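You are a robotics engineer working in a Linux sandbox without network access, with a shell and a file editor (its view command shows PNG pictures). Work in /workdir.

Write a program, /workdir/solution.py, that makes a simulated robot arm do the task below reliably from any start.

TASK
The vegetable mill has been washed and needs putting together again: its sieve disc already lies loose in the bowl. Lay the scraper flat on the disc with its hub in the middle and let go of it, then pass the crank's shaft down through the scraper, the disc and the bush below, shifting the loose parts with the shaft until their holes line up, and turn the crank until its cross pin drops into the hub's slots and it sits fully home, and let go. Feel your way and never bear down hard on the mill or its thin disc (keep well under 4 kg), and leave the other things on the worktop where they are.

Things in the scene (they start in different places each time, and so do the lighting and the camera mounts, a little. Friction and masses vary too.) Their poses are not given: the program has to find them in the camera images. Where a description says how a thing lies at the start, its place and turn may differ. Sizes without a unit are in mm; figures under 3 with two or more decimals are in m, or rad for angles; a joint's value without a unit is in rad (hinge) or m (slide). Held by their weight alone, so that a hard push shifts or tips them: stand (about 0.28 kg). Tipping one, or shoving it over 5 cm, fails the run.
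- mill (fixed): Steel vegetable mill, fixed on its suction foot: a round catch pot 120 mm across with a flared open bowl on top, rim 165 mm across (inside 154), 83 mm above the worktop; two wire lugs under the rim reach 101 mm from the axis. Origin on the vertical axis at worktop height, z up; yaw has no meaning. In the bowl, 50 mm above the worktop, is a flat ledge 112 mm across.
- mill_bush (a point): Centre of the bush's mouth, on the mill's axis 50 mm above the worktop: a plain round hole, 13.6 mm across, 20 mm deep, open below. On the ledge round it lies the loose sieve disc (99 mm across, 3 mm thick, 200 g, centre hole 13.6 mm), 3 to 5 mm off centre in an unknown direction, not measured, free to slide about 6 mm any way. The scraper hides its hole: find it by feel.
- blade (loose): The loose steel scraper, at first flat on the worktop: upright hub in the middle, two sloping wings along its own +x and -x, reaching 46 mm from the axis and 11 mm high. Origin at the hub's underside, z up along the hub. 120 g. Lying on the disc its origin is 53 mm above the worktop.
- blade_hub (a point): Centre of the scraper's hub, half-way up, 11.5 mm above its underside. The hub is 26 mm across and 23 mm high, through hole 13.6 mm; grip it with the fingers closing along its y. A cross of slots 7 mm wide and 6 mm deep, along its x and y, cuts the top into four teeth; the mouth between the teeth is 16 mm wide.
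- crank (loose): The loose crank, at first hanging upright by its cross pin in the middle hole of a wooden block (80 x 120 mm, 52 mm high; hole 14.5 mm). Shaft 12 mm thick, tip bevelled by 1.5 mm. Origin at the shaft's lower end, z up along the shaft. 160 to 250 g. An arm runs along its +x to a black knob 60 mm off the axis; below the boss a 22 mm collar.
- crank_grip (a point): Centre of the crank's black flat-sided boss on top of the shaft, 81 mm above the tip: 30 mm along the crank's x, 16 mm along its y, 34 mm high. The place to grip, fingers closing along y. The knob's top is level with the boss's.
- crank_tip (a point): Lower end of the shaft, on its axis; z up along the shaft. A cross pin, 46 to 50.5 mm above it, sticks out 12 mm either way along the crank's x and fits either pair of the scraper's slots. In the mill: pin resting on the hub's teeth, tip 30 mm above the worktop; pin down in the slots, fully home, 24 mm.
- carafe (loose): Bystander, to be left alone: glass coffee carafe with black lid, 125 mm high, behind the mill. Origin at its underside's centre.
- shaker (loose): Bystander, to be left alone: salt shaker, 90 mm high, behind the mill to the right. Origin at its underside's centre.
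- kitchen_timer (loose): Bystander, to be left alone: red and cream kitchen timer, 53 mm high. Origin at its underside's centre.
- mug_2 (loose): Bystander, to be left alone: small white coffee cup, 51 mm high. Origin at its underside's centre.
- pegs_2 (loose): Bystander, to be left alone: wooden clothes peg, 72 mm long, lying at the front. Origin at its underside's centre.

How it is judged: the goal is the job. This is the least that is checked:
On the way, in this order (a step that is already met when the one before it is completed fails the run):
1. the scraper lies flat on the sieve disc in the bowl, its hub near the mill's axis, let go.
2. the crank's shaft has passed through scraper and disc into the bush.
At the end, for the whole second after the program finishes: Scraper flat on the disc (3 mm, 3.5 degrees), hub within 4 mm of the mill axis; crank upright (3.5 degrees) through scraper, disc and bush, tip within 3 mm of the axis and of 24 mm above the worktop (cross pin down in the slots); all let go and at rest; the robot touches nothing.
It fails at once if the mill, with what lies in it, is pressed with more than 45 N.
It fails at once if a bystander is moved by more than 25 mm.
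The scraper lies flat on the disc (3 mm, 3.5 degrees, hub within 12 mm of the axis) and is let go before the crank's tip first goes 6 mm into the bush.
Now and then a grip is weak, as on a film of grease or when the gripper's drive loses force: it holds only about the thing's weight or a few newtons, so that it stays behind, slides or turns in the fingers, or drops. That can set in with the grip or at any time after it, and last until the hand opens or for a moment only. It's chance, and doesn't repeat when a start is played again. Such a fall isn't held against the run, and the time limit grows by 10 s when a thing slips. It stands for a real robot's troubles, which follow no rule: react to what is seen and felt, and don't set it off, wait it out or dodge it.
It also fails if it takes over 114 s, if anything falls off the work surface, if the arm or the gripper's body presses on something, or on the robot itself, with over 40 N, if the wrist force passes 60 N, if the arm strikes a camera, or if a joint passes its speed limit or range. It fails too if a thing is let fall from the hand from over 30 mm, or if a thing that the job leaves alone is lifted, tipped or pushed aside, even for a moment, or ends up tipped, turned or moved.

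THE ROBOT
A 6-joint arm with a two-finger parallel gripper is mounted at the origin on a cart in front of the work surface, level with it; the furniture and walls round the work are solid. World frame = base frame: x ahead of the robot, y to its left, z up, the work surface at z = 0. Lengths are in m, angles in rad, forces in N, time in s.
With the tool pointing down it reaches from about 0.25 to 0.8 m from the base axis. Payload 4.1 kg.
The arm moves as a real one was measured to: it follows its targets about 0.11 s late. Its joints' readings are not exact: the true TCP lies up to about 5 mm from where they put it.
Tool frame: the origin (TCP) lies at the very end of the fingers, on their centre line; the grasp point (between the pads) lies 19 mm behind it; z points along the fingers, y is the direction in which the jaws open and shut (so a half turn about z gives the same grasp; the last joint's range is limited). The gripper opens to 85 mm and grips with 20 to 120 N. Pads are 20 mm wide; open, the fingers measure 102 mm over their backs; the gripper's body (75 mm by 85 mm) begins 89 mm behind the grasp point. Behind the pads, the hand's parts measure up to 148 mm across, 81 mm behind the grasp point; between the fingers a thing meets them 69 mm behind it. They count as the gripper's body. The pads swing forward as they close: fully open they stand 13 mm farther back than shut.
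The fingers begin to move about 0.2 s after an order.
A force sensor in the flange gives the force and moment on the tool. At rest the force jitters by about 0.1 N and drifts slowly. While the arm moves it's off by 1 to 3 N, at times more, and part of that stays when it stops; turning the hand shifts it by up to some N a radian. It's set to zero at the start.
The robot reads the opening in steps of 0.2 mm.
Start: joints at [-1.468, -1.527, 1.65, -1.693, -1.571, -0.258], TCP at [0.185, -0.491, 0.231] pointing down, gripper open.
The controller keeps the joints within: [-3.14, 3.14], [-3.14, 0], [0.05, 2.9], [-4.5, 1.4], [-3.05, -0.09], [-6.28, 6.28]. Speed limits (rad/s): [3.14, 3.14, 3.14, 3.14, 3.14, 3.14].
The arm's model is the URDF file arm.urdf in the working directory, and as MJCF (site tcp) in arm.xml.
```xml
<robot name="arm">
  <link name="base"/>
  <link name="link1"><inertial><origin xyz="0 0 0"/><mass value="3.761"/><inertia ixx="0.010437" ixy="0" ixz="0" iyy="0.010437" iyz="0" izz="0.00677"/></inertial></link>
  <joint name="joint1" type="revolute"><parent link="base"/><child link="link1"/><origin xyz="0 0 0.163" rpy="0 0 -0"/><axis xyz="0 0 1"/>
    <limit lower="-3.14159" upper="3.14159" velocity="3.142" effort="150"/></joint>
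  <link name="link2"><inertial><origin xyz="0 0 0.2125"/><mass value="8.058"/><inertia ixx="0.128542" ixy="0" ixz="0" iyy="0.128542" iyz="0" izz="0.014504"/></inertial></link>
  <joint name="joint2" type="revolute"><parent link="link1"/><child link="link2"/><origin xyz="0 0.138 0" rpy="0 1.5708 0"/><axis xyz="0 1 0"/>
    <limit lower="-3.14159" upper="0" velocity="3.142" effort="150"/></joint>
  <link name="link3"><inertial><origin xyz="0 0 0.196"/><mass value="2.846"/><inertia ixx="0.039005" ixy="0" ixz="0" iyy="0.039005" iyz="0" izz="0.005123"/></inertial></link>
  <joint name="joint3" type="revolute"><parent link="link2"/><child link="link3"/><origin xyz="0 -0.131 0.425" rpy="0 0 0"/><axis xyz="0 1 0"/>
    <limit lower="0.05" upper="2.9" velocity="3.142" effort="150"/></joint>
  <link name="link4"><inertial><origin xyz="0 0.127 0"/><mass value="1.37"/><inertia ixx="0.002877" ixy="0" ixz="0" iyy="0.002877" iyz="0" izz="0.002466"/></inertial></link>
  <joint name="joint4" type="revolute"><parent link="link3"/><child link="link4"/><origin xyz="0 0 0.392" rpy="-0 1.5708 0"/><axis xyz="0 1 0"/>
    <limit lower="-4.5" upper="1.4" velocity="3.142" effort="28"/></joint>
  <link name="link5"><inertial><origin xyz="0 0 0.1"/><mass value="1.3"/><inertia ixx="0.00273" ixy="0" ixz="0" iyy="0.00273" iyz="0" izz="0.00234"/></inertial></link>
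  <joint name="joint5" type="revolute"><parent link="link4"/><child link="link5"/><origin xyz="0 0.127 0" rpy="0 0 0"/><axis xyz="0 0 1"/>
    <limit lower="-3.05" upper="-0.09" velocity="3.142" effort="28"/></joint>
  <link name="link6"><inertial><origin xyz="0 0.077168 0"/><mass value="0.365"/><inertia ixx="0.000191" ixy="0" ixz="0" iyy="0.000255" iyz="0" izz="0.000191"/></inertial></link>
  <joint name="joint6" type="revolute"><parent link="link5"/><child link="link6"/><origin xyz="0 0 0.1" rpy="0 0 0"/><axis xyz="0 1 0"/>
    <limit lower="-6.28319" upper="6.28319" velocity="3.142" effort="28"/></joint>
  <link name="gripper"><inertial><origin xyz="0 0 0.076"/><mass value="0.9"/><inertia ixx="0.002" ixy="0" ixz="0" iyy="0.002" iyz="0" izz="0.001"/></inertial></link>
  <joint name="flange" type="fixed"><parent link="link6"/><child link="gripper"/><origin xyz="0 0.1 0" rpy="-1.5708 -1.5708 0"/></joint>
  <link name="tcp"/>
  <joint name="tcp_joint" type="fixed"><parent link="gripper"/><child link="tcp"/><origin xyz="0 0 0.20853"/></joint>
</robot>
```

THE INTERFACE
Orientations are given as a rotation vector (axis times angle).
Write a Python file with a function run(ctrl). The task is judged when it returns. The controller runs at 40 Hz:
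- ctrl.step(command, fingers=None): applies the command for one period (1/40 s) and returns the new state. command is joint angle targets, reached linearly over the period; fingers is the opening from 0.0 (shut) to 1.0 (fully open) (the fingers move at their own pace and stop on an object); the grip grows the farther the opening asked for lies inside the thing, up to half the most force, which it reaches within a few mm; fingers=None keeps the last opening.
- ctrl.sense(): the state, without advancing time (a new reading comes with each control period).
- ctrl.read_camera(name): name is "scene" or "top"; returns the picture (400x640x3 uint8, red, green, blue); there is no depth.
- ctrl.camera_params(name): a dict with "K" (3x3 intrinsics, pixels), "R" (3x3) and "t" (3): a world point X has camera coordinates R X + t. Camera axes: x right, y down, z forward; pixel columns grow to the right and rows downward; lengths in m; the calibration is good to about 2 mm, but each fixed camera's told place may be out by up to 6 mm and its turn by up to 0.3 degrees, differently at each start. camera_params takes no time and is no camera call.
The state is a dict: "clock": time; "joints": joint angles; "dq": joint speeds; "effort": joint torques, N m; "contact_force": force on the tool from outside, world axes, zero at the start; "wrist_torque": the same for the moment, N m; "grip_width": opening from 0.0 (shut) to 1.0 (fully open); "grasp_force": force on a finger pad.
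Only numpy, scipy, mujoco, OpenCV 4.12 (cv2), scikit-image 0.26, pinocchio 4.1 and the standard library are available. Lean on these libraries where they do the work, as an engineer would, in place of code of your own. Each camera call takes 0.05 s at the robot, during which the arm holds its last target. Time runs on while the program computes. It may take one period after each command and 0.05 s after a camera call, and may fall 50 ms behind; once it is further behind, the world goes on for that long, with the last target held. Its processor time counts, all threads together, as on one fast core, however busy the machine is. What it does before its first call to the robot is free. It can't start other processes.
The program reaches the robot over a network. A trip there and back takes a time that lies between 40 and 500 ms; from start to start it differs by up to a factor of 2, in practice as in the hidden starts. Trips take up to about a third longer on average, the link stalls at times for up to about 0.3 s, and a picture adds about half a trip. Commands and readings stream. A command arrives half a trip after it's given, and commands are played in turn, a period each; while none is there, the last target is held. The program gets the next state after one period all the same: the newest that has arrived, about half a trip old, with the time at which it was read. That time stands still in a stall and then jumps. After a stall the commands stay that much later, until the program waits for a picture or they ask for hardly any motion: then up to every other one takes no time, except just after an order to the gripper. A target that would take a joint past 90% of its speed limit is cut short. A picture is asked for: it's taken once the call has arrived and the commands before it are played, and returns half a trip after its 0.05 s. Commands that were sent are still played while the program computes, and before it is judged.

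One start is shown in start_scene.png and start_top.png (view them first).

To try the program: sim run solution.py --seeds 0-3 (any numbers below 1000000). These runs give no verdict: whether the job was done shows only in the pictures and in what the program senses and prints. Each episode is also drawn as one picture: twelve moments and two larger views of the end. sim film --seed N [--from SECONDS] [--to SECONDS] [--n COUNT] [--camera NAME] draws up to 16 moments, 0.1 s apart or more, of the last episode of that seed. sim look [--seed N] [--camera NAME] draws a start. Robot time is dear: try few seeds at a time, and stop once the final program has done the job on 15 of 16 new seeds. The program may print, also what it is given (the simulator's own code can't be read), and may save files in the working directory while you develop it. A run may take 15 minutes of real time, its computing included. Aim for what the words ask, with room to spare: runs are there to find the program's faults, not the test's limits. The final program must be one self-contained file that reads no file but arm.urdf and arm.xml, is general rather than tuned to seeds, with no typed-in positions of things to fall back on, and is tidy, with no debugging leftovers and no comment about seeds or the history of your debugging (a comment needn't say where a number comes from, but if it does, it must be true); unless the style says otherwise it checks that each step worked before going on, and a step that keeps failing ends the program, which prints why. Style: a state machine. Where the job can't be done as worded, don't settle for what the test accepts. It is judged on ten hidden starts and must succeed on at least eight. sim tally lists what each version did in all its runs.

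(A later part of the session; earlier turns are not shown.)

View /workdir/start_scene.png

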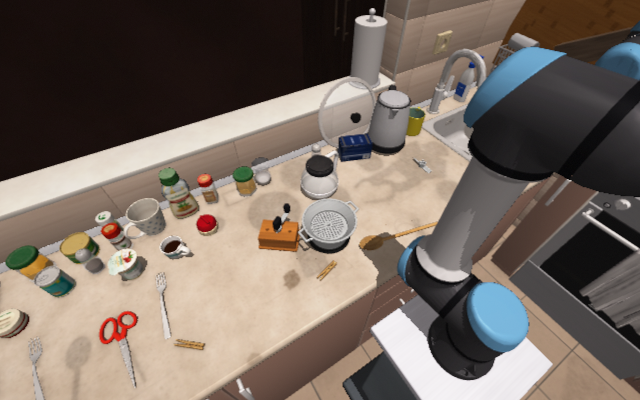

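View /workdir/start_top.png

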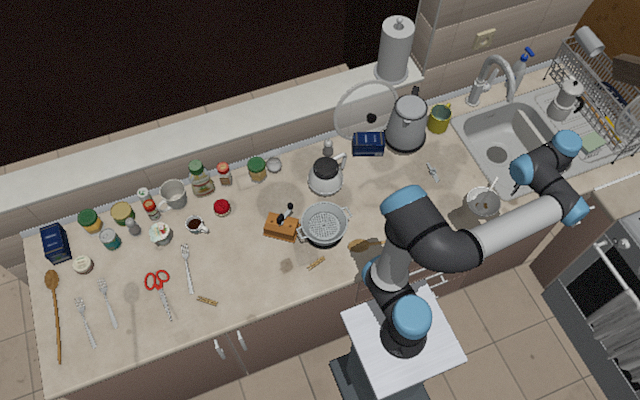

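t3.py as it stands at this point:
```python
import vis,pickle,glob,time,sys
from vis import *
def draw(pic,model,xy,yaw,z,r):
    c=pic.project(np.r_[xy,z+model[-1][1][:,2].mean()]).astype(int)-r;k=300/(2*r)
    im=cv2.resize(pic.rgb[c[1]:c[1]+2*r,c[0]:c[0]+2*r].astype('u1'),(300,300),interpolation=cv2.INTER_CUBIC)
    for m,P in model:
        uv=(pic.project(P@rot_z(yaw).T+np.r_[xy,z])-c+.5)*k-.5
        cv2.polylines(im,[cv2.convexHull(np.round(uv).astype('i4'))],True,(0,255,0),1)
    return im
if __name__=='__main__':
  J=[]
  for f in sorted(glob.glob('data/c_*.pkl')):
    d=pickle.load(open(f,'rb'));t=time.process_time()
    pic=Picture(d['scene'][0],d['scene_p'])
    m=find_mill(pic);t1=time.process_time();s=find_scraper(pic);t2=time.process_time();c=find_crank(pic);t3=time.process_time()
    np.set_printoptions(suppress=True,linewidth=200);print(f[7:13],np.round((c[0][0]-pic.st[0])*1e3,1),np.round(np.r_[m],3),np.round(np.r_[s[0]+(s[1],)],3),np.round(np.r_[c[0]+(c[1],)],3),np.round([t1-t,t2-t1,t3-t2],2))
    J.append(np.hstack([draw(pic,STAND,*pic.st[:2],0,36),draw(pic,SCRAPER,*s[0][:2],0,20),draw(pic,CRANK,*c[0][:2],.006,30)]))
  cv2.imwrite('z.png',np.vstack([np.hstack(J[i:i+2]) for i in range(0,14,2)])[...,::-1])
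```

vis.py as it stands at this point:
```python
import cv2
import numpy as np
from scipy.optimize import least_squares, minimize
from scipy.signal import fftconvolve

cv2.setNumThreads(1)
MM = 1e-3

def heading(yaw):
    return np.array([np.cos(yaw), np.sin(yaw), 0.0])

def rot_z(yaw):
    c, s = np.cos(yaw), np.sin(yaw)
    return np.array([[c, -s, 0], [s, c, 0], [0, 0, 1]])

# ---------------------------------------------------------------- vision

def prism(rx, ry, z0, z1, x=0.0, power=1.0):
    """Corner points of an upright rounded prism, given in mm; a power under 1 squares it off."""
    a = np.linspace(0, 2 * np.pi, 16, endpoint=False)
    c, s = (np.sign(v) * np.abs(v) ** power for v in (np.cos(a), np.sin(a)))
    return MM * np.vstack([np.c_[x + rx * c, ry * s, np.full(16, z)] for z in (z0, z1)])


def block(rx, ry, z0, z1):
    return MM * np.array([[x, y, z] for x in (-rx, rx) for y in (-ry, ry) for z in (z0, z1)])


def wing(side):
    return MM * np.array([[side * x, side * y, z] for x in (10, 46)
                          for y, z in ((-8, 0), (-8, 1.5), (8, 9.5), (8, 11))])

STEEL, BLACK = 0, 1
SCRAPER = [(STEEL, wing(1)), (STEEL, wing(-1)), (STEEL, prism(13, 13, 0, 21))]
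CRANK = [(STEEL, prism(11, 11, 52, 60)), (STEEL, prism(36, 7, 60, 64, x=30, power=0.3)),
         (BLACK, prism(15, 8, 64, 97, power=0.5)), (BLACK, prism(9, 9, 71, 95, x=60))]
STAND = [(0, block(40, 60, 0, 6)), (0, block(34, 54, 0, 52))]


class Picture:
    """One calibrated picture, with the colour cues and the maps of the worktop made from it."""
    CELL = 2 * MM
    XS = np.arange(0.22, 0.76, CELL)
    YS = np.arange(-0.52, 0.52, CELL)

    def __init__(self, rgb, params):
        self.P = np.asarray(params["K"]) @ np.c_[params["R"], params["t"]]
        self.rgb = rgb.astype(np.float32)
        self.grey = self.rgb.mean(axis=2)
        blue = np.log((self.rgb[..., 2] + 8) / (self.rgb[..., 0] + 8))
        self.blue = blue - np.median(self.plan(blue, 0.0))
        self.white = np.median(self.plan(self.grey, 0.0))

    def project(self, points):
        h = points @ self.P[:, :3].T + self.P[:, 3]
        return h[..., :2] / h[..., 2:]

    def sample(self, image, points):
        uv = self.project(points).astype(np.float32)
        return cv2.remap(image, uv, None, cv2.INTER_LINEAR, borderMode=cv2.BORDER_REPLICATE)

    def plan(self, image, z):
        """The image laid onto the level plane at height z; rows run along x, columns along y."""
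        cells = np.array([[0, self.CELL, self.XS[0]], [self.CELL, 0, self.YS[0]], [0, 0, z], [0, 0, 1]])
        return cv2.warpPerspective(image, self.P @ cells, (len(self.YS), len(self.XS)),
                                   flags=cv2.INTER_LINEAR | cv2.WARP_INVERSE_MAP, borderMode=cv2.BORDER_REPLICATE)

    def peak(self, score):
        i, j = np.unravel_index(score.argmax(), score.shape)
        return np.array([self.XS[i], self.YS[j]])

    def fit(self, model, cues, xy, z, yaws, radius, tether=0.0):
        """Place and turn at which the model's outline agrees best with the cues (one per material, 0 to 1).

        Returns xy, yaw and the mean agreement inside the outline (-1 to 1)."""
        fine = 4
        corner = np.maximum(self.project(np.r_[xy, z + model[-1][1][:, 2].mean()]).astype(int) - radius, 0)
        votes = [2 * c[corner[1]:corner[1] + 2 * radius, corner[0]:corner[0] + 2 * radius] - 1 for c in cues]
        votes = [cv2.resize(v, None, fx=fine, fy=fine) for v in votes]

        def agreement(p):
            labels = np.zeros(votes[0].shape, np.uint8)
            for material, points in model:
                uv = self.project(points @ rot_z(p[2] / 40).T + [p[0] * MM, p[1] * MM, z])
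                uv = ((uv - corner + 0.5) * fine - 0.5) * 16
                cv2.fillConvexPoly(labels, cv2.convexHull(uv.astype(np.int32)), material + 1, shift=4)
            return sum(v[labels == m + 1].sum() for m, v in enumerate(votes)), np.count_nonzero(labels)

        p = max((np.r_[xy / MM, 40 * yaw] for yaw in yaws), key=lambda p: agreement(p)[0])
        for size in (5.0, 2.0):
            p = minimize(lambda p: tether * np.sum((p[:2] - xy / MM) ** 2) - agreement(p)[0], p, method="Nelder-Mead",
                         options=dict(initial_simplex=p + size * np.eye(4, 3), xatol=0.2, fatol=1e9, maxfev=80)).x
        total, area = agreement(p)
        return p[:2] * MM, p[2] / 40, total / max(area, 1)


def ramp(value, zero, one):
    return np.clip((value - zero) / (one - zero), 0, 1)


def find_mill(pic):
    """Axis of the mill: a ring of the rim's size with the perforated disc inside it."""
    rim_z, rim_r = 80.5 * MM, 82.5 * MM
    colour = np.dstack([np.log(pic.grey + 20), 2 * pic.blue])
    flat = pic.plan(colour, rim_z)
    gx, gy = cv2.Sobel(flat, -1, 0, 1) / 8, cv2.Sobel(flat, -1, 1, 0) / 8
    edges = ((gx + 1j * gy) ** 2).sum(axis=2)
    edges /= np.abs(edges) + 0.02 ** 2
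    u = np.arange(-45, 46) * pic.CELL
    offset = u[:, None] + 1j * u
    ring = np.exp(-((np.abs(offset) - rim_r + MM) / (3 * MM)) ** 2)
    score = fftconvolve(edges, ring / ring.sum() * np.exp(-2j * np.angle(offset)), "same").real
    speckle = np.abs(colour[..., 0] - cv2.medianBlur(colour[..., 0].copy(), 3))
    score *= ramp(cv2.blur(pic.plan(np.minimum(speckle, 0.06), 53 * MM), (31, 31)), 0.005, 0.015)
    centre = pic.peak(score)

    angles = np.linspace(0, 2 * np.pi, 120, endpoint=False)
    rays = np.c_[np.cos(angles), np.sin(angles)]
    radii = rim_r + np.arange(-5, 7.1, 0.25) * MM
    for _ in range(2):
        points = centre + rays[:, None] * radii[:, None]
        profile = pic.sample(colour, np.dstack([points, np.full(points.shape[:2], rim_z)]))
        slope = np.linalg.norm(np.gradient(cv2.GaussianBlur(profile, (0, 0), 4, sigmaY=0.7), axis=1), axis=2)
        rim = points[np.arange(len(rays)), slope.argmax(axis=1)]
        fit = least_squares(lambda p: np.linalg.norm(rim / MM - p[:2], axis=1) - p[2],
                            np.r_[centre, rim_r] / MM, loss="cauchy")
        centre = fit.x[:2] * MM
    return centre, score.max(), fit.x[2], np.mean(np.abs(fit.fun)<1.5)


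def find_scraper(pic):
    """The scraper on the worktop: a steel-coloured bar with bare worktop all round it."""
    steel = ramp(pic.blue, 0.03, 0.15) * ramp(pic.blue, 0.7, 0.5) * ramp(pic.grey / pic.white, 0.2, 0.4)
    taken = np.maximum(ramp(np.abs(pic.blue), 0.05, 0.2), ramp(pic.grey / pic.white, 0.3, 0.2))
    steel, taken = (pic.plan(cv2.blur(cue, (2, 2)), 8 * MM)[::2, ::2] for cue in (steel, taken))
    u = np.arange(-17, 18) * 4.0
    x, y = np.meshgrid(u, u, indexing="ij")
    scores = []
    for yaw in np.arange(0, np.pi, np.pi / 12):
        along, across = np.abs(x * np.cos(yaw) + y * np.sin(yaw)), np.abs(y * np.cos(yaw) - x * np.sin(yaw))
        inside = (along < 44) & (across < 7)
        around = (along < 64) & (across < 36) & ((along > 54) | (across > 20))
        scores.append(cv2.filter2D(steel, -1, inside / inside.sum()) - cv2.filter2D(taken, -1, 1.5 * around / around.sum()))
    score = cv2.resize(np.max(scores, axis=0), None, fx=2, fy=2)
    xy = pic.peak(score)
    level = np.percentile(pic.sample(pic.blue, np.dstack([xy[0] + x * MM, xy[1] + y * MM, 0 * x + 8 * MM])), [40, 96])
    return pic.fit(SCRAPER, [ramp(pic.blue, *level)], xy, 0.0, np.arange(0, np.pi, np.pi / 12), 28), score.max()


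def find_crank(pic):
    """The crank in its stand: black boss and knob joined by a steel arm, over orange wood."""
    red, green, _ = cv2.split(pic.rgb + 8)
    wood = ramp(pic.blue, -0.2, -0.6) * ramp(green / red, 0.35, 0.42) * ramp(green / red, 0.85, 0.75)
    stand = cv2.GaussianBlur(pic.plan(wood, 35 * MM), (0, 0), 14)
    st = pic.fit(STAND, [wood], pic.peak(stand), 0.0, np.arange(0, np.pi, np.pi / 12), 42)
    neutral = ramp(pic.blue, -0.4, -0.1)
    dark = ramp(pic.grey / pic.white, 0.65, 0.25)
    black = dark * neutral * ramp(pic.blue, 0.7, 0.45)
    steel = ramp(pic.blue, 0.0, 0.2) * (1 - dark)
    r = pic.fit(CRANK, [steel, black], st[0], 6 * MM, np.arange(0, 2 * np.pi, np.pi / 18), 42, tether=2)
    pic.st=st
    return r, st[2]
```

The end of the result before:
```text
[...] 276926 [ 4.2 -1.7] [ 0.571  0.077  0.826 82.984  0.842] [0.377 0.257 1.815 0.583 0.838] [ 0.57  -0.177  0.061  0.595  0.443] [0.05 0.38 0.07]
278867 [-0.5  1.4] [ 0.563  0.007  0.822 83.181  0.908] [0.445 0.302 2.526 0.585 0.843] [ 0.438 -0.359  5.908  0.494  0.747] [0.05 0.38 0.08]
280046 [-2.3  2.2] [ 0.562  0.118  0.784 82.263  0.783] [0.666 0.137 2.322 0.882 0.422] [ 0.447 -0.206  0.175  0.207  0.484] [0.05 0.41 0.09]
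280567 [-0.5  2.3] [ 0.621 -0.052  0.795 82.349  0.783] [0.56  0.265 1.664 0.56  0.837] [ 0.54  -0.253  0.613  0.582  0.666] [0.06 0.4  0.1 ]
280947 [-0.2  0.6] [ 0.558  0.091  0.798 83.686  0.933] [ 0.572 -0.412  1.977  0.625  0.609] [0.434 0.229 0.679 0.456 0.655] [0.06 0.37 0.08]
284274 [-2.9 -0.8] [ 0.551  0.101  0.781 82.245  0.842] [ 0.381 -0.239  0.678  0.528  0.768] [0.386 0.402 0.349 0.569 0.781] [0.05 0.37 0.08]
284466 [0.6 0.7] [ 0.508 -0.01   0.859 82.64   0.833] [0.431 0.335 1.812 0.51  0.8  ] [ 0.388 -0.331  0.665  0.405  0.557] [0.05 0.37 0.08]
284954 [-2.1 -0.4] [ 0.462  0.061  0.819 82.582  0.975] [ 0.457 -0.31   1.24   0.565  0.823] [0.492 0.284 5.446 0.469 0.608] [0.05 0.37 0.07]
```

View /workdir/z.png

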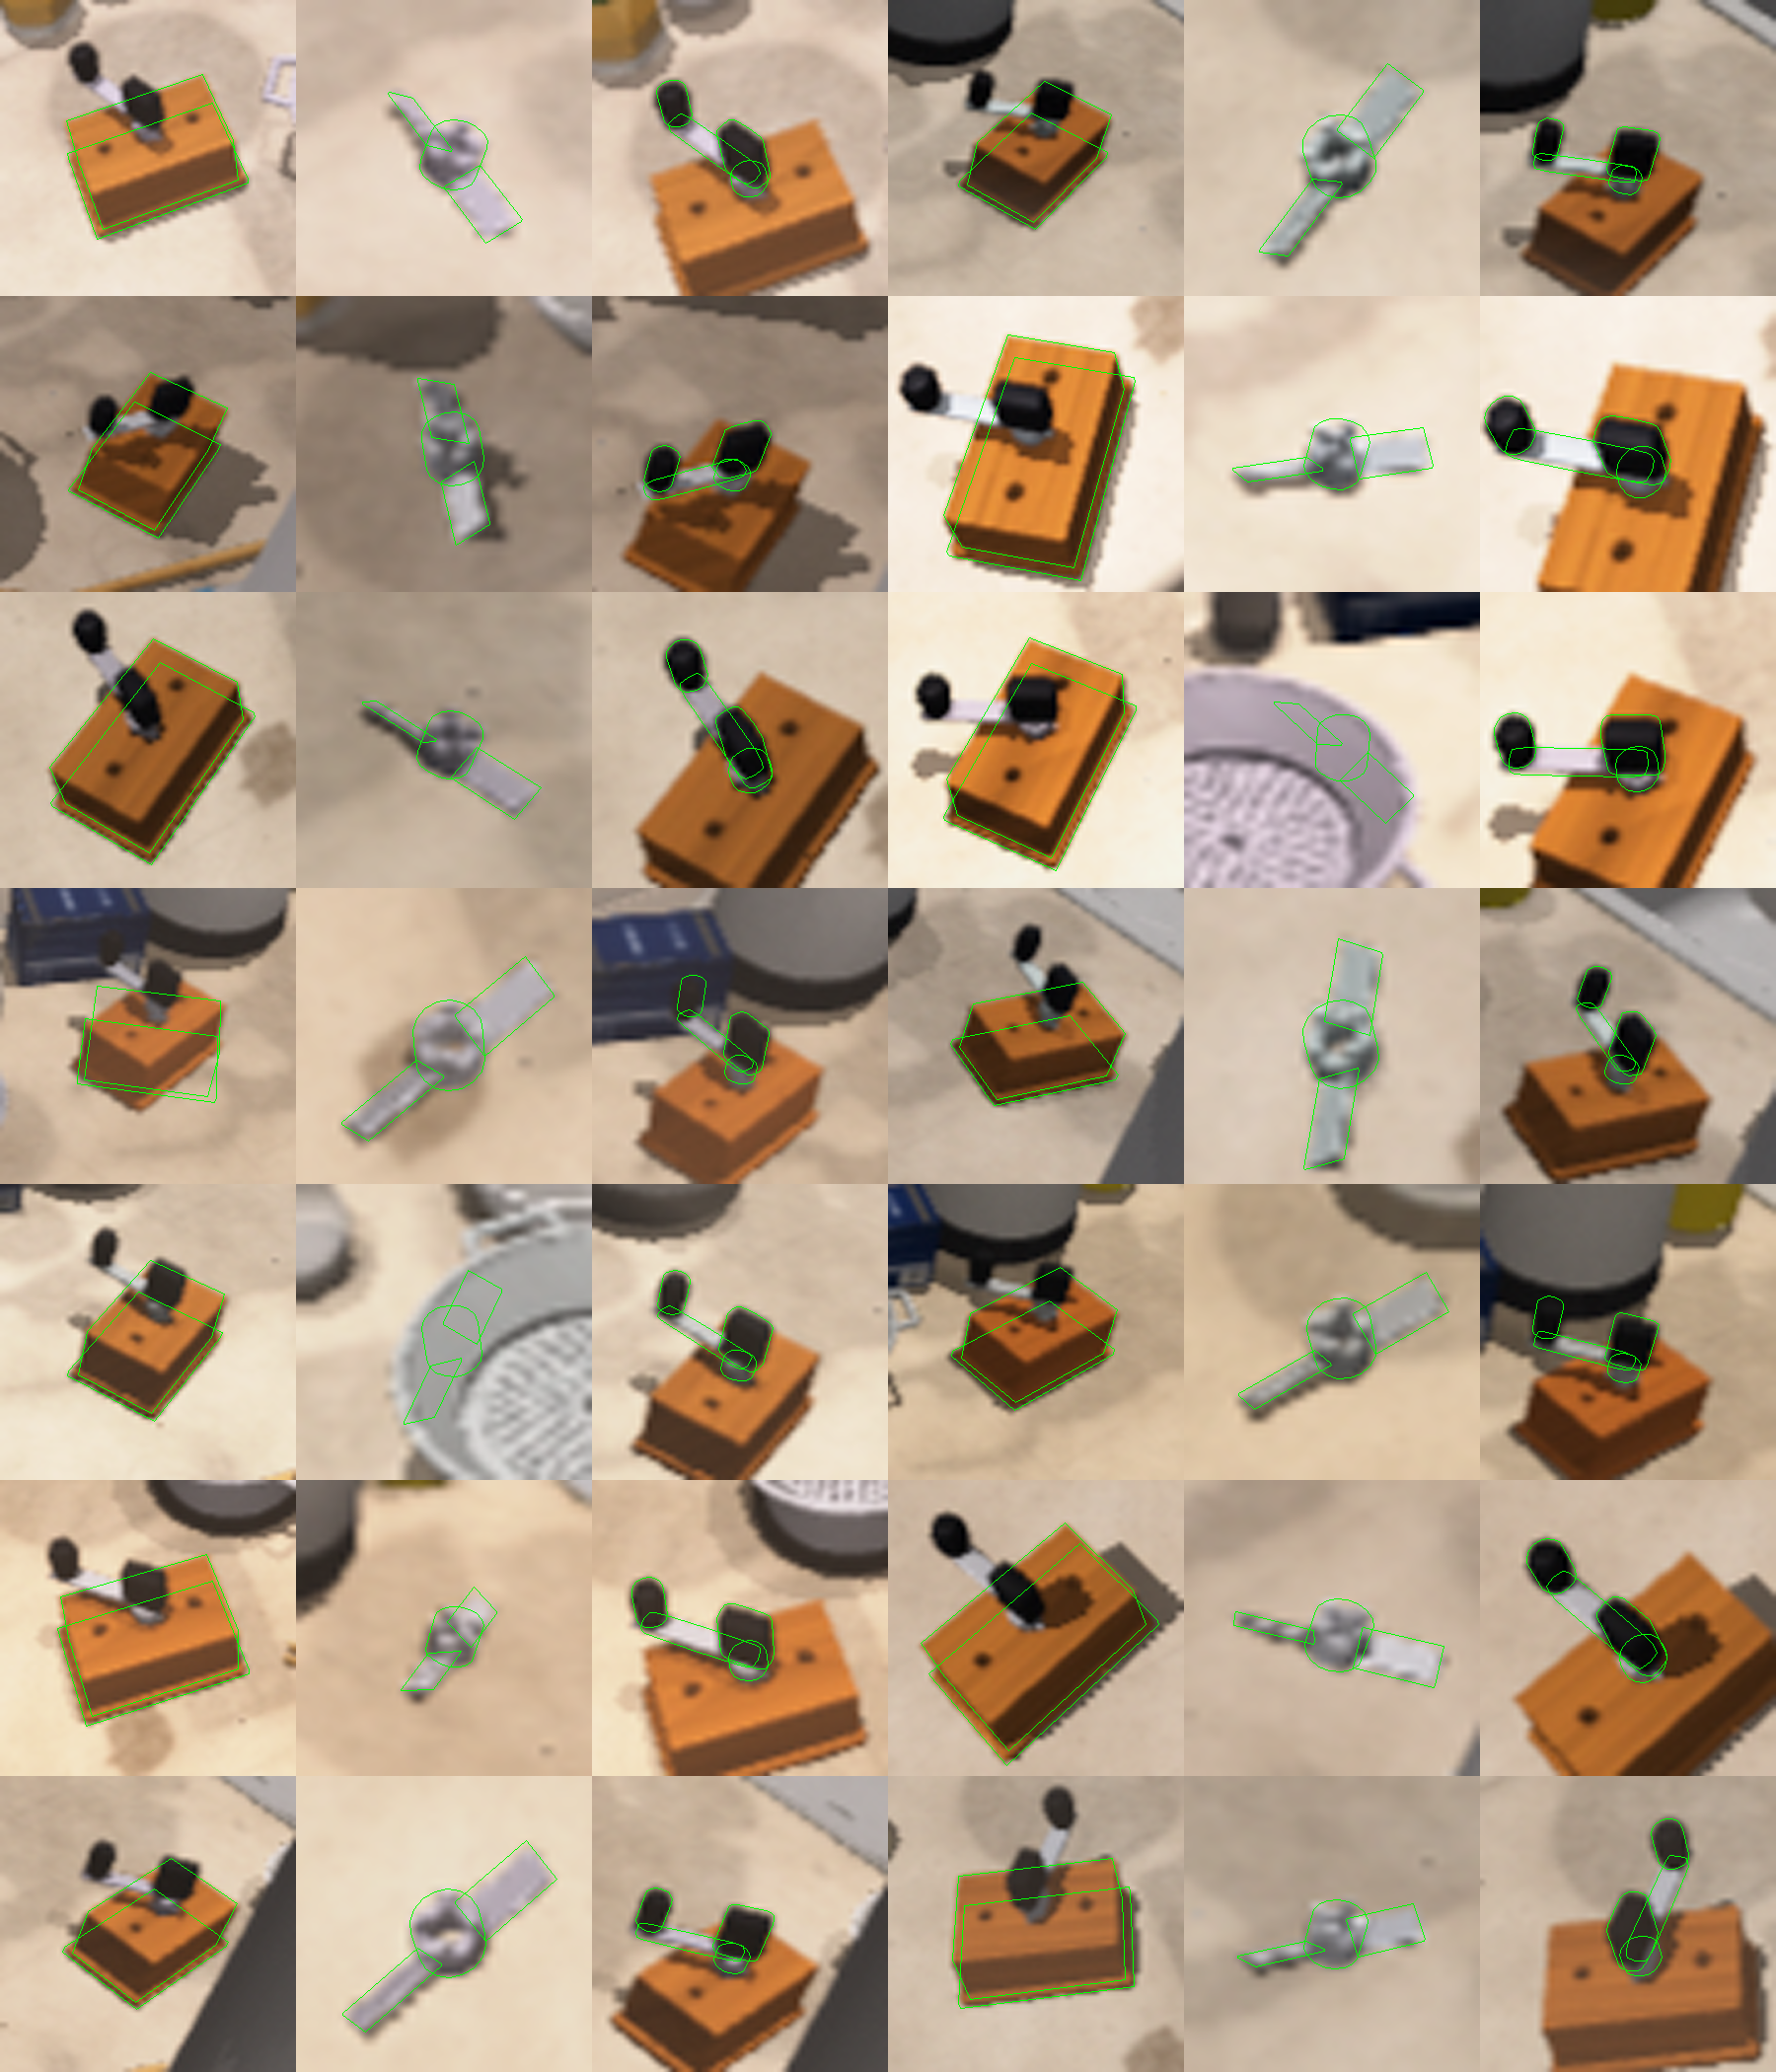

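```bash
cd /workdir; python - <<'E'
s=open('vis.py').read()
a=s.index("def find_scraper");b=s.index("def find_crank")
s=s[:a]+'''def find_scraper(pic):
    """The scraper on the worktop: a bar bluer than its surroundings, with bare worktop all round it."""
    backdrop = cv2.medianBlur(np.clip(128 + 200 * pic.blue, 0, 255).astype(np.uint8), 35)
    tint = pic.blue - (backdrop.astype(np.float32) - 127.5) / 200
    lit = ramp(pic.grey / pic.white, 0.2, 0.35)
    steel = ramp(tint, 0.03, 0.13) * ramp(pic.blue, 0.7, 0.5) * lit
    taken = np.maximum(ramp(np.abs(pic.blue), 0.08, 0.2), 1 - lit)
    steel, taken = (pic.plan(cv2.GaussianBlur(cue, (3, 3), 0.5), 8 * MM)[::2, ::2].copy() for cue in (steel, taken))
    x, y = np.mgrid[-68:69:4, -68:69:4].astype(np.float32)
    yaws = np.arange(0, np.pi, np.pi / 12)
    scores = []
    for yaw in yaws:
        along, across = np.abs(x * np.cos(yaw) + y * np.sin(yaw)), np.abs(y * np.cos(yaw) - x * np.sin(yaw))
        inside = np.float32((along < 44) & (across < 7))
        around = np.float32((along < 64) & (across < 36) & ((along > 54) | (across > 20)))
        scores.append(fftconvolve(steel, inside / inside.sum(), "same")
                      - fftconvolve(taken, 1.5 * around / around.sum(), "same"))
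    score = cv2.resize(np.max(scores, axis=0), None, fx=2, fy=2)
    xy = pic.peak(score)
    patch = pic.sample(tint, np.dstack([xy[0] + x * MM, xy[1] + y * MM, np.full(x.shape, 8 * MM)]))
    s2=score.copy();cv2.circle(s2,np.unravel_index(score.argmax(),score.shape)[::-1],30,-1,-1);print(round(s2.max(),2),end=' ')
    return pic.fit(SCRAPER, [ramp(tint, 0.0, np.percentile(patch, 96))], xy, 0.0, yaws, 28), score.max()


'''+s[b:]
open('vis.py','w').write(s)
E
python t3.py
cat > exp1.py <<'E'
import sys;sys.path.insert(0,'/workdir')
E
cat vis.py > exp1.py; cat >> exp1.py <<'E'
import mujoco,pickle
from scipy.spatial.transform import Rotation
M=mujoco.MjModel.from_xml_path('arm.xml');D=mujoco.MjData(M)
def fk(q):
    D.qpos[:]=q;mujoco.mj_kinematics(M,D);return D.site_xpos[0].copy(),D.site_xmat[0].reshape(3,3).copy()
def ik(p,q):
    Rd=rot_z(p[3])@np.diag([1,-1,-1]);q=q.copy();J=np.zeros((6,6))
    for _ in range(4):
        x,R=fk(q);mujoco.mj_comPos(M,D);mujoco.mj_jacSite(M,D,J[:3],J[3:],0)
        q+=np.linalg.solve(J,np.r_[p[:3]-x,.5*np.cross(R.T,Rd.T).sum(0)])
    return q
def run(ctrl):
    pic=Picture(ctrl.read_camera('scene'),ctrl.camera_params('scene'));c=find_mill(pic)[0]
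    S=dict(q=ctrl.sense()['joints'].copy());x,R=fk(S['q']);S['p']=np.r_[x,np.arctan2(R[1,0],R[0,0])];print(S['p'],c)
    L=[]
    def step(p,f=None):
        S['p']=np.array(p);S['q']=ik(S['p'],S['q']);s=ctrl.step(S['q'],f)
        L.append(np.r_[s['clock'],p,fk(s['joints'])[0],s['contact_force'],s['wrist_torque'],s['grip_width'],s['grasp_force']]);return s
    def move(p,T,f=None):
        a=S['p'];n=int(T*40)
        for i in range(1,n+1):
            u=i/n;step(a+(np.array(p)-a)*u**3*(10-15*u+6*u*u),f)
    def touch(d,v,dist):
        move(S['p'],.7);f0=np.mean([l[8:11] for l in L[-4:]],0);d=np.array(d,float)
        for i in range(int(dist/v*40)):
            s=step(S['p']+np.r_[d,0]*v/40)
            if np.linalg.norm(s['contact_force']-f0)>4:break
        move(S['p'],.8);print(len(L),np.round(L[-1][1:8]*1e3,2),L[-1][8:11]-f0);move(S['p']-np.r_[d,0]*.004,.4);return L[-17][5:8]
    move([c[0]+.02,c[1],.22,0],2.5,0.);move([c[0]+.02,c[1],.061,0],1.3)
    z=touch([0,0,-1],.002,.02)[2]
    for yaw in (0,np.pi/2):
      for sg in (1,-1):
        d=heading(yaw)*sg
        move(np.r_[c+d[:2]*.040,z+.012,yaw],1.);touch(d,.003,.03)
    move(np.r_[c,.1,0],1)
    np.save('data/exp1.npy',np.array(L))
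E
sim run exp1.py --seeds 0
```

```text
0.63 247808 [-1.6  0.7] [ 0.463  0.077  0.822 83.179  0.958] [ 0.404 -0.288  2.848  0.519  0.843] [0.557 0.24  0.289 0.431 0.751] [0.07 0.07 0.09]
0.42 255107 [-0.5  1.8] [ 0.554  0.043  0.838 82.966  0.858] [0.526 0.296 2.065 0.556 0.866] [ 0.495 -0.29   0.743  0.443  0.463] [0.06 0.06 0.09]
0.37 268474 [0.1 1.8] [ 0.508  0.019  0.818 82.827  0.975] [0.613 0.215 2.899 0.684 0.95 ] [ 0.399 -0.201  1.374  0.481  0.581] [0.06 0.07 0.09]
0.42 269239 [-1.8  0.5] [ 0.533 -0.088  0.831 82.589  0.733] [ 0.398 -0.222  1.132  0.442  0.778] [0.329 0.381 0.747 0.415 0.727] [0.06 0.06 0.1 ]
0.74 273206 [-2.8  0.8] [ 0.519 -0.075  0.833 82.2    0.817] [ 0.456 -0.348  0.213  0.528  0.838] [0.412 0.337 0.125 0.556 0.752] [0.06 0.07 0.1 ]
0.28 275121 [-0.8  0.7] [ 0.582  0.025  0.766 81.337  0.633] [ 0.518 -0.258  1.504  0.5    0.806] [0.375 0.286 0.983 0.378 0.695] [0.06 0.06 0.1 ]
0.27 276926 [ 4.2 -1.7] [ 0.571  0.077  0.826 82.984  0.842] [0.377 0.256 1.794 0.586 0.871] [ 0.57  -0.177  0.061  0.595  0.443] [0.06 0.07 0.08]
0.3 278867 [-0.5  1.4] [ 0.563  0.007  0.822 83.181  0.908] [0.445 0.302 2.522 0.57  0.849] [ 0.438 -0.359  5.908  0.494  0.747] [0.06 0.1  0.12]
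0.44 280046 [-2.3  2.2] [ 0.562  0.118  0.784 82.263  0.783] [0.407 0.227 2.031 0.489 0.618] [ 0.447 -0.206  0.175  0.207  0.484] [0.05 0.05 0.08]
0.39 280567 [-0.5  2.3] [ 0.621 -0.052  0.795 82.349  0.783] [0.56  0.266 1.677 0.556 0.866] [ 0.54  -0.253  0.613  0.582  0.666] [0.06 0.05 0.08]
0.39 280947 [-0.2  0.6] [ 0.558  0.091  0.798 83.686  0.933] [ 0.571 -0.411  1.982  0.618  0.87 ] [0.434 0.229 0.679 0.456 0.655] [0.06 0.06 0.07]
0.35 284274 [-2.9 -0.8] [ 0.551  0.101  0.781 82.245  0.842] [ 0.381 -0.239  0.683  0.524  0.804] [0.386 0.402 0.349 0.569 0.781] [0.06 0.06 0.08]
0.48 284466 [0.6 0.7] [ 0.508 -0.01   0.859 82.64   0.833] [0.43  0.336 1.821 0.469 0.795] [ 0.388 -0.331  0.665  0.405  0.557] [0.06 0.05 0.09]
0.49 284954 [-2.1 -0.4] [ 0.462  0.061  0.819 82.582  0.975] [ 0.457 -0.31   1.235  0.549  0.862] [0.492 0.284 5.446 0.469 0.608] [0.06 0.06 0.09]
seed 0: ran (44.5 s, 0.07 s of it while the program computed)
  peaks (forces smoothed over 0.04 s; joint_speed as a share of its limit): {'wrist_N': 18.54, 'joint_speed': 0.89}
  printed:
    [ 0.18532683 -0.49118538  0.23114848 -1.21000433] [0.46195103 0.06087297]
    355 [481.95  60.87  53.85   0.   482.03  60.85  54.47] [-8.36498249  0.61177183 16.43261448]
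    730 [521.38  60.87  66.47   0.   520.25  60.94  66.22] [-14.31743084  -0.62687125   9.3395604 ]
    1000 [410.4   60.87  66.47   0.   411.73  60.83  67.16] [10.60940303  1.26307692 -1.32834891]
    1316 [ 461.95  115.87   66.47 1570.8   462.01  114.27   66.49] [ -1.38541617 -14.47957528   1.40960511]
    1647 [ 461.95    4.75   66.47 1570.8   461.94    5.97   66.39] [-0.14363709 10.96396766  2.40294868]
seed 0 drawn, picture: /workdir/pics/film_15_0.png
1 run
```

```bash
cd /workdir; python -c "import matplotlib; print(matplotlib.__version__)"; cat > pl.py <<'E'
import numpy as np,cv2
def plot(t,rows,fn='z.png',W=1800,H=220,marks=()):
    out=[]
    for name,Y in rows:
        Y=np.asarray(Y).reshape(len(t),-1);im=np.full((H,W,3),255,'u1');lo,hi=np.nanmin(Y),np.nanmax(Y)+1e-9
        X=(t-t[0])/(t[-1]-t[0])*(W-70)+60
        st=10**np.floor(np.log10((hi-lo)/2.5));st*=1 if (hi-lo)/st<10 else 2 if (hi-lo)/st<20 else 5
        for v in np.arange(np.ceil(lo/st)*st,hi,st):
            y=int(H-8-(v-lo)/(hi-lo)*(H-16));cv2.line(im,(55,y),(W,y),(225,)*3);cv2.putText(im,'%g'%round(v,4),(2,y+4),0,.4,(0,0,0))
        for s in range(int(t[0])+1,int(t[-1])+1):
            x=int(np.interp(s,t,X));cv2.line(im,(x,0),(x,H),(235,)*3);cv2.putText(im,str(s),(x,H-2),0,.35,(0,0,0))
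        for k in range(Y.shape[1]):
            cv2.polylines(im,[np.c_[X,H-8-(Y[:,k]-lo)/(hi-lo)*(H-16)].astype('i4')],False,[(0,0,220),(0,150,0),(220,0,0),(0,0,0)][k%4],1,cv2.LINE_AA)
        cv2.putText(im,name,(70,14),0,.5,(0,0,0));out.append(im)
    cv2.imwrite(fn,np.vstack(out))
E
python -c "
from pl import *
L=np.load('data/exp1.npy');t=np.arange(len(L))/40
plot(t,[('F',L[:,8:11]),('T',L[:,11:14]),('cmd-meas',np.clip((L[:,1:4]-L[:,5:8])*1e3,-4,4)),('z',np.clip(L[:,[3,7]]*1e3,50,70)),('clock-t',L[:,0]-t),('w',L[:,14:16])])
np.set_printoptions(suppress=True,linewidth=200,precision=2)
for a,b in((305,358),(955,1002)):print(np.c_[L[a:b:2,0],L[a:b:2,1:4]*1e3,L[a:b:2,5:8]*1e3,L[a:b:2,8:14]])
"
```

View /workdir/z.png

View /workdir/pics/film_15_0.png

```text
[[  8.   481.95  60.87  54.7  481.96  60.87  55.42  -5.75  -2.22  -0.01  -0.09   0.19   0.04]
 [  8.07 481.95  60.87  54.6  481.95  60.88  55.27  -5.46  -2.    -0.02  -0.08   0.18   0.05]
 [  8.12 481.95  60.87  54.5  481.95  60.87  55.19  -5.7   -2.11   0.06  -0.08   0.18   0.05]
 [  8.18 481.95  60.87  54.4  481.95  60.87  55.08  -5.64  -2.1    0.05  -0.08   0.19   0.05]
 [  8.21 481.95  60.87  54.3  481.95  60.88  55.02  -5.82  -2.24   0.32  -0.08   0.18   0.05]
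 [  8.28 481.95  60.87  54.2  481.95  60.88  54.87  -5.79  -2.27   0.13  -0.08   0.19   0.05]
 [  8.32 481.95  60.87  54.1  481.95  60.88  54.8   -5.97  -2.24   0.35  -0.08   0.2    0.05]
 [  8.37 481.95  60.87  54.   481.96  60.87  54.71  -5.98  -2.63   0.28  -0.09   0.19   0.04]
 [  8.43 481.95  60.87  53.9  481.97  60.86  54.6   -7.33  -2.46   3.16  -0.08   0.57   0.05]
 [  8.47 481.95  60.87  53.85 481.98  60.86  54.57  -8.51  -2.39   5.58  -0.06   0.93   0.05]
 [  8.52 481.95  60.87  53.85 481.99  60.85  54.56  -9.51  -2.34   7.04  -0.04   1.22   0.05]
 [  8.55 481.95  60.87  53.85 481.99  60.86  54.54 -10.29  -2.18   8.55  -0.03   1.45   0.05]
 [  8.62 481.95  60.87  53.85 482.    60.85  54.52 -11.78  -2.42  11.52   0.     1.9    0.05]
 [  8.68 481.95  60.87  53.85 482.01  60.85  54.5  -12.99  -2.18  13.79   0.03   2.29   0.05]
 [  8.71 481.95  60.87  53.85 482.02  60.85  54.49 -13.51  -2.21  15.16   0.04   2.49   0.07]
 [  8.76 481.95  60.87  53.85 482.03  60.85  54.47 -14.21  -1.92  16.52   0.04   2.72   0.06]
 [  8.82 481.95  60.87  53.85 482.03  60.85  54.47 -14.54  -2.06  16.78   0.04   2.79   0.06]
 [  8.88 481.95  60.87  53.85 482.03  60.85  54.47 -14.54  -2.19  16.65   0.04   2.79   0.06]
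 [  8.88 481.95  60.87  53.85 482.04  60.85  54.48 -14.56  -2.07  16.69   0.04   2.78   0.05]
 [  8.93 481.95  60.87  53.85 482.03  60.85  54.47 -14.69  -2.05  16.66   0.04   2.79   0.06]
 [  9.01 481.95  60.87  53.85 482.03  60.85  54.47 -14.54  -2.01  16.72   0.04   2.79   0.06]
 [  9.07 481.95  60.87  53.85 482.03  60.85  54.47 -14.52  -2.14  16.61   0.04   2.79   0.07]
 [  9.12 481.95  60.87  53.85 482.03  60.85  54.47 -14.56  -1.94  16.92   0.05   2.8    0.06]
 [  9.18 481.95  60.87  53.85 482.03  60.85  54.47 -14.59  -2.12  16.9    0.04   2.78   0.06]
 [  9.22 481.95  60.87  53.85 482.03  60.85  54.47 -14.57  -2.21  16.88   0.04   2.79   0.07]
 [  9.27 481.95  60.87  53.86 482.03  60.85  54.47 -14.38  -2.04  16.85   0.05   2.79   0.06]
 [  9.3  481.95  60.87  54.05 482.03  60.85  54.48 -14.5   -2.13  16.78   0.05   2.8    0.06]]
[[ 24.06 411.3   60.87  66.47 413.51  60.87  66.48  -5.83  -2.68  -0.89  -0.1    0.19   0.04]
 [ 24.3  411.15  60.87  66.47 412.9   60.87  66.53  -4.21  -2.84  -0.52  -0.08  -0.21   0.05]
 [ 24.37 411.    60.87  66.47 412.78  60.86  66.57  -3.49  -2.66  -0.27  -0.08  -0.44   0.04]
 [ 24.42 410.85  60.87  66.47 412.7   60.86  66.61  -3.05  -2.78  -0.17  -0.06  -0.62   0.05]
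 [ 24.48 410.7   60.87  66.47 412.62  60.86  66.65  -2.81  -2.7   -0.31  -0.05  -0.77   0.05]
 [ 24.52 410.55  60.87  66.47 412.56  60.86  66.68  -2.28  -2.51  -0.29  -0.02  -0.94   0.05]
 [ 24.57 410.4   60.87  66.47 412.49  60.86  66.71  -1.41  -2.24  -0.46  -0.    -1.13   0.05]
 [ 24.62 410.4   60.87  66.47 412.42  60.85  66.75  -0.67  -2.22  -0.34   0.01  -1.33   0.04]
 [ 24.68 410.4   60.87  66.47 412.35  60.85  66.79  -0.25  -2.03  -0.35   0.02  -1.52   0.06]
 [ 24.73 410.4   60.87  66.47 412.28  60.85  66.84  -0.29  -1.88  -0.47   0.05  -1.72   0.06]
 [ 24.77 410.4   60.87  66.47 412.2   60.84  66.88   0.59  -1.74  -0.56   0.06  -1.94   0.06]
 [ 24.81 410.4   60.87  66.47 412.16  60.85  66.91   0.97  -1.73  -0.66   0.08  -2.08   0.06]
 [ 24.88 410.4   60.87  66.47 412.06  60.84  66.96   1.95  -1.74  -0.83   0.09  -2.36   0.07]
 [ 24.9  410.4   60.87  66.47 412.02  60.84  66.98   2.38  -1.84  -0.86   0.1   -2.46   0.06]
 [ 24.98 410.4   60.87  66.47 411.92  60.83  67.04   3.64  -1.9   -1.04   0.11  -2.77   0.06]
 [ 25.02 410.4   60.87  66.47 411.85  60.83  67.09   4.41  -1.86  -1.27   0.12  -2.99   0.06]
 [ 25.07 410.4   60.87  66.47 411.79  60.83  67.11   4.82  -1.66  -1.15   0.14  -3.14   0.07]
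 [ 25.11 410.4   60.87  66.47 411.76  60.83  67.14   4.96  -1.69  -1.51   0.15  -3.2    0.07]
 [ 25.15 410.4   60.87  66.47 411.75  60.83  67.16   5.17  -1.71  -1.48   0.15  -3.25   0.07]
 [ 25.22 410.4   60.87  66.47 411.74  60.83  67.17   5.29  -1.7   -1.47   0.16  -3.29   0.07]
 [ 25.27 410.4   60.87  66.47 411.73  60.83  67.16   5.26  -1.6   -1.52   0.15  -3.3    0.06]
 [ 25.32 410.4   60.87  66.47 411.73  60.83  67.16   5.37  -1.64  -1.6    0.16  -3.3    0.06]
 [ 25.37 410.4   60.87  66.47 411.73  60.83  67.16   5.21  -1.62  -1.59   0.16  -3.29   0.07]
 [ 25.41 410.47  60.87  66.47 411.74  60.83  67.17   5.26  -1.45  -1.62   0.16  -3.3    0.07]]
Traceback (most recent call last):
  File "<string>", line 1, in <module>
    import matplotlib; print(matplotlib.__version__)
    ^^^^^^^^^^^^^^^^^
ModuleNotFoundError: No module named 'matplotlib'
```

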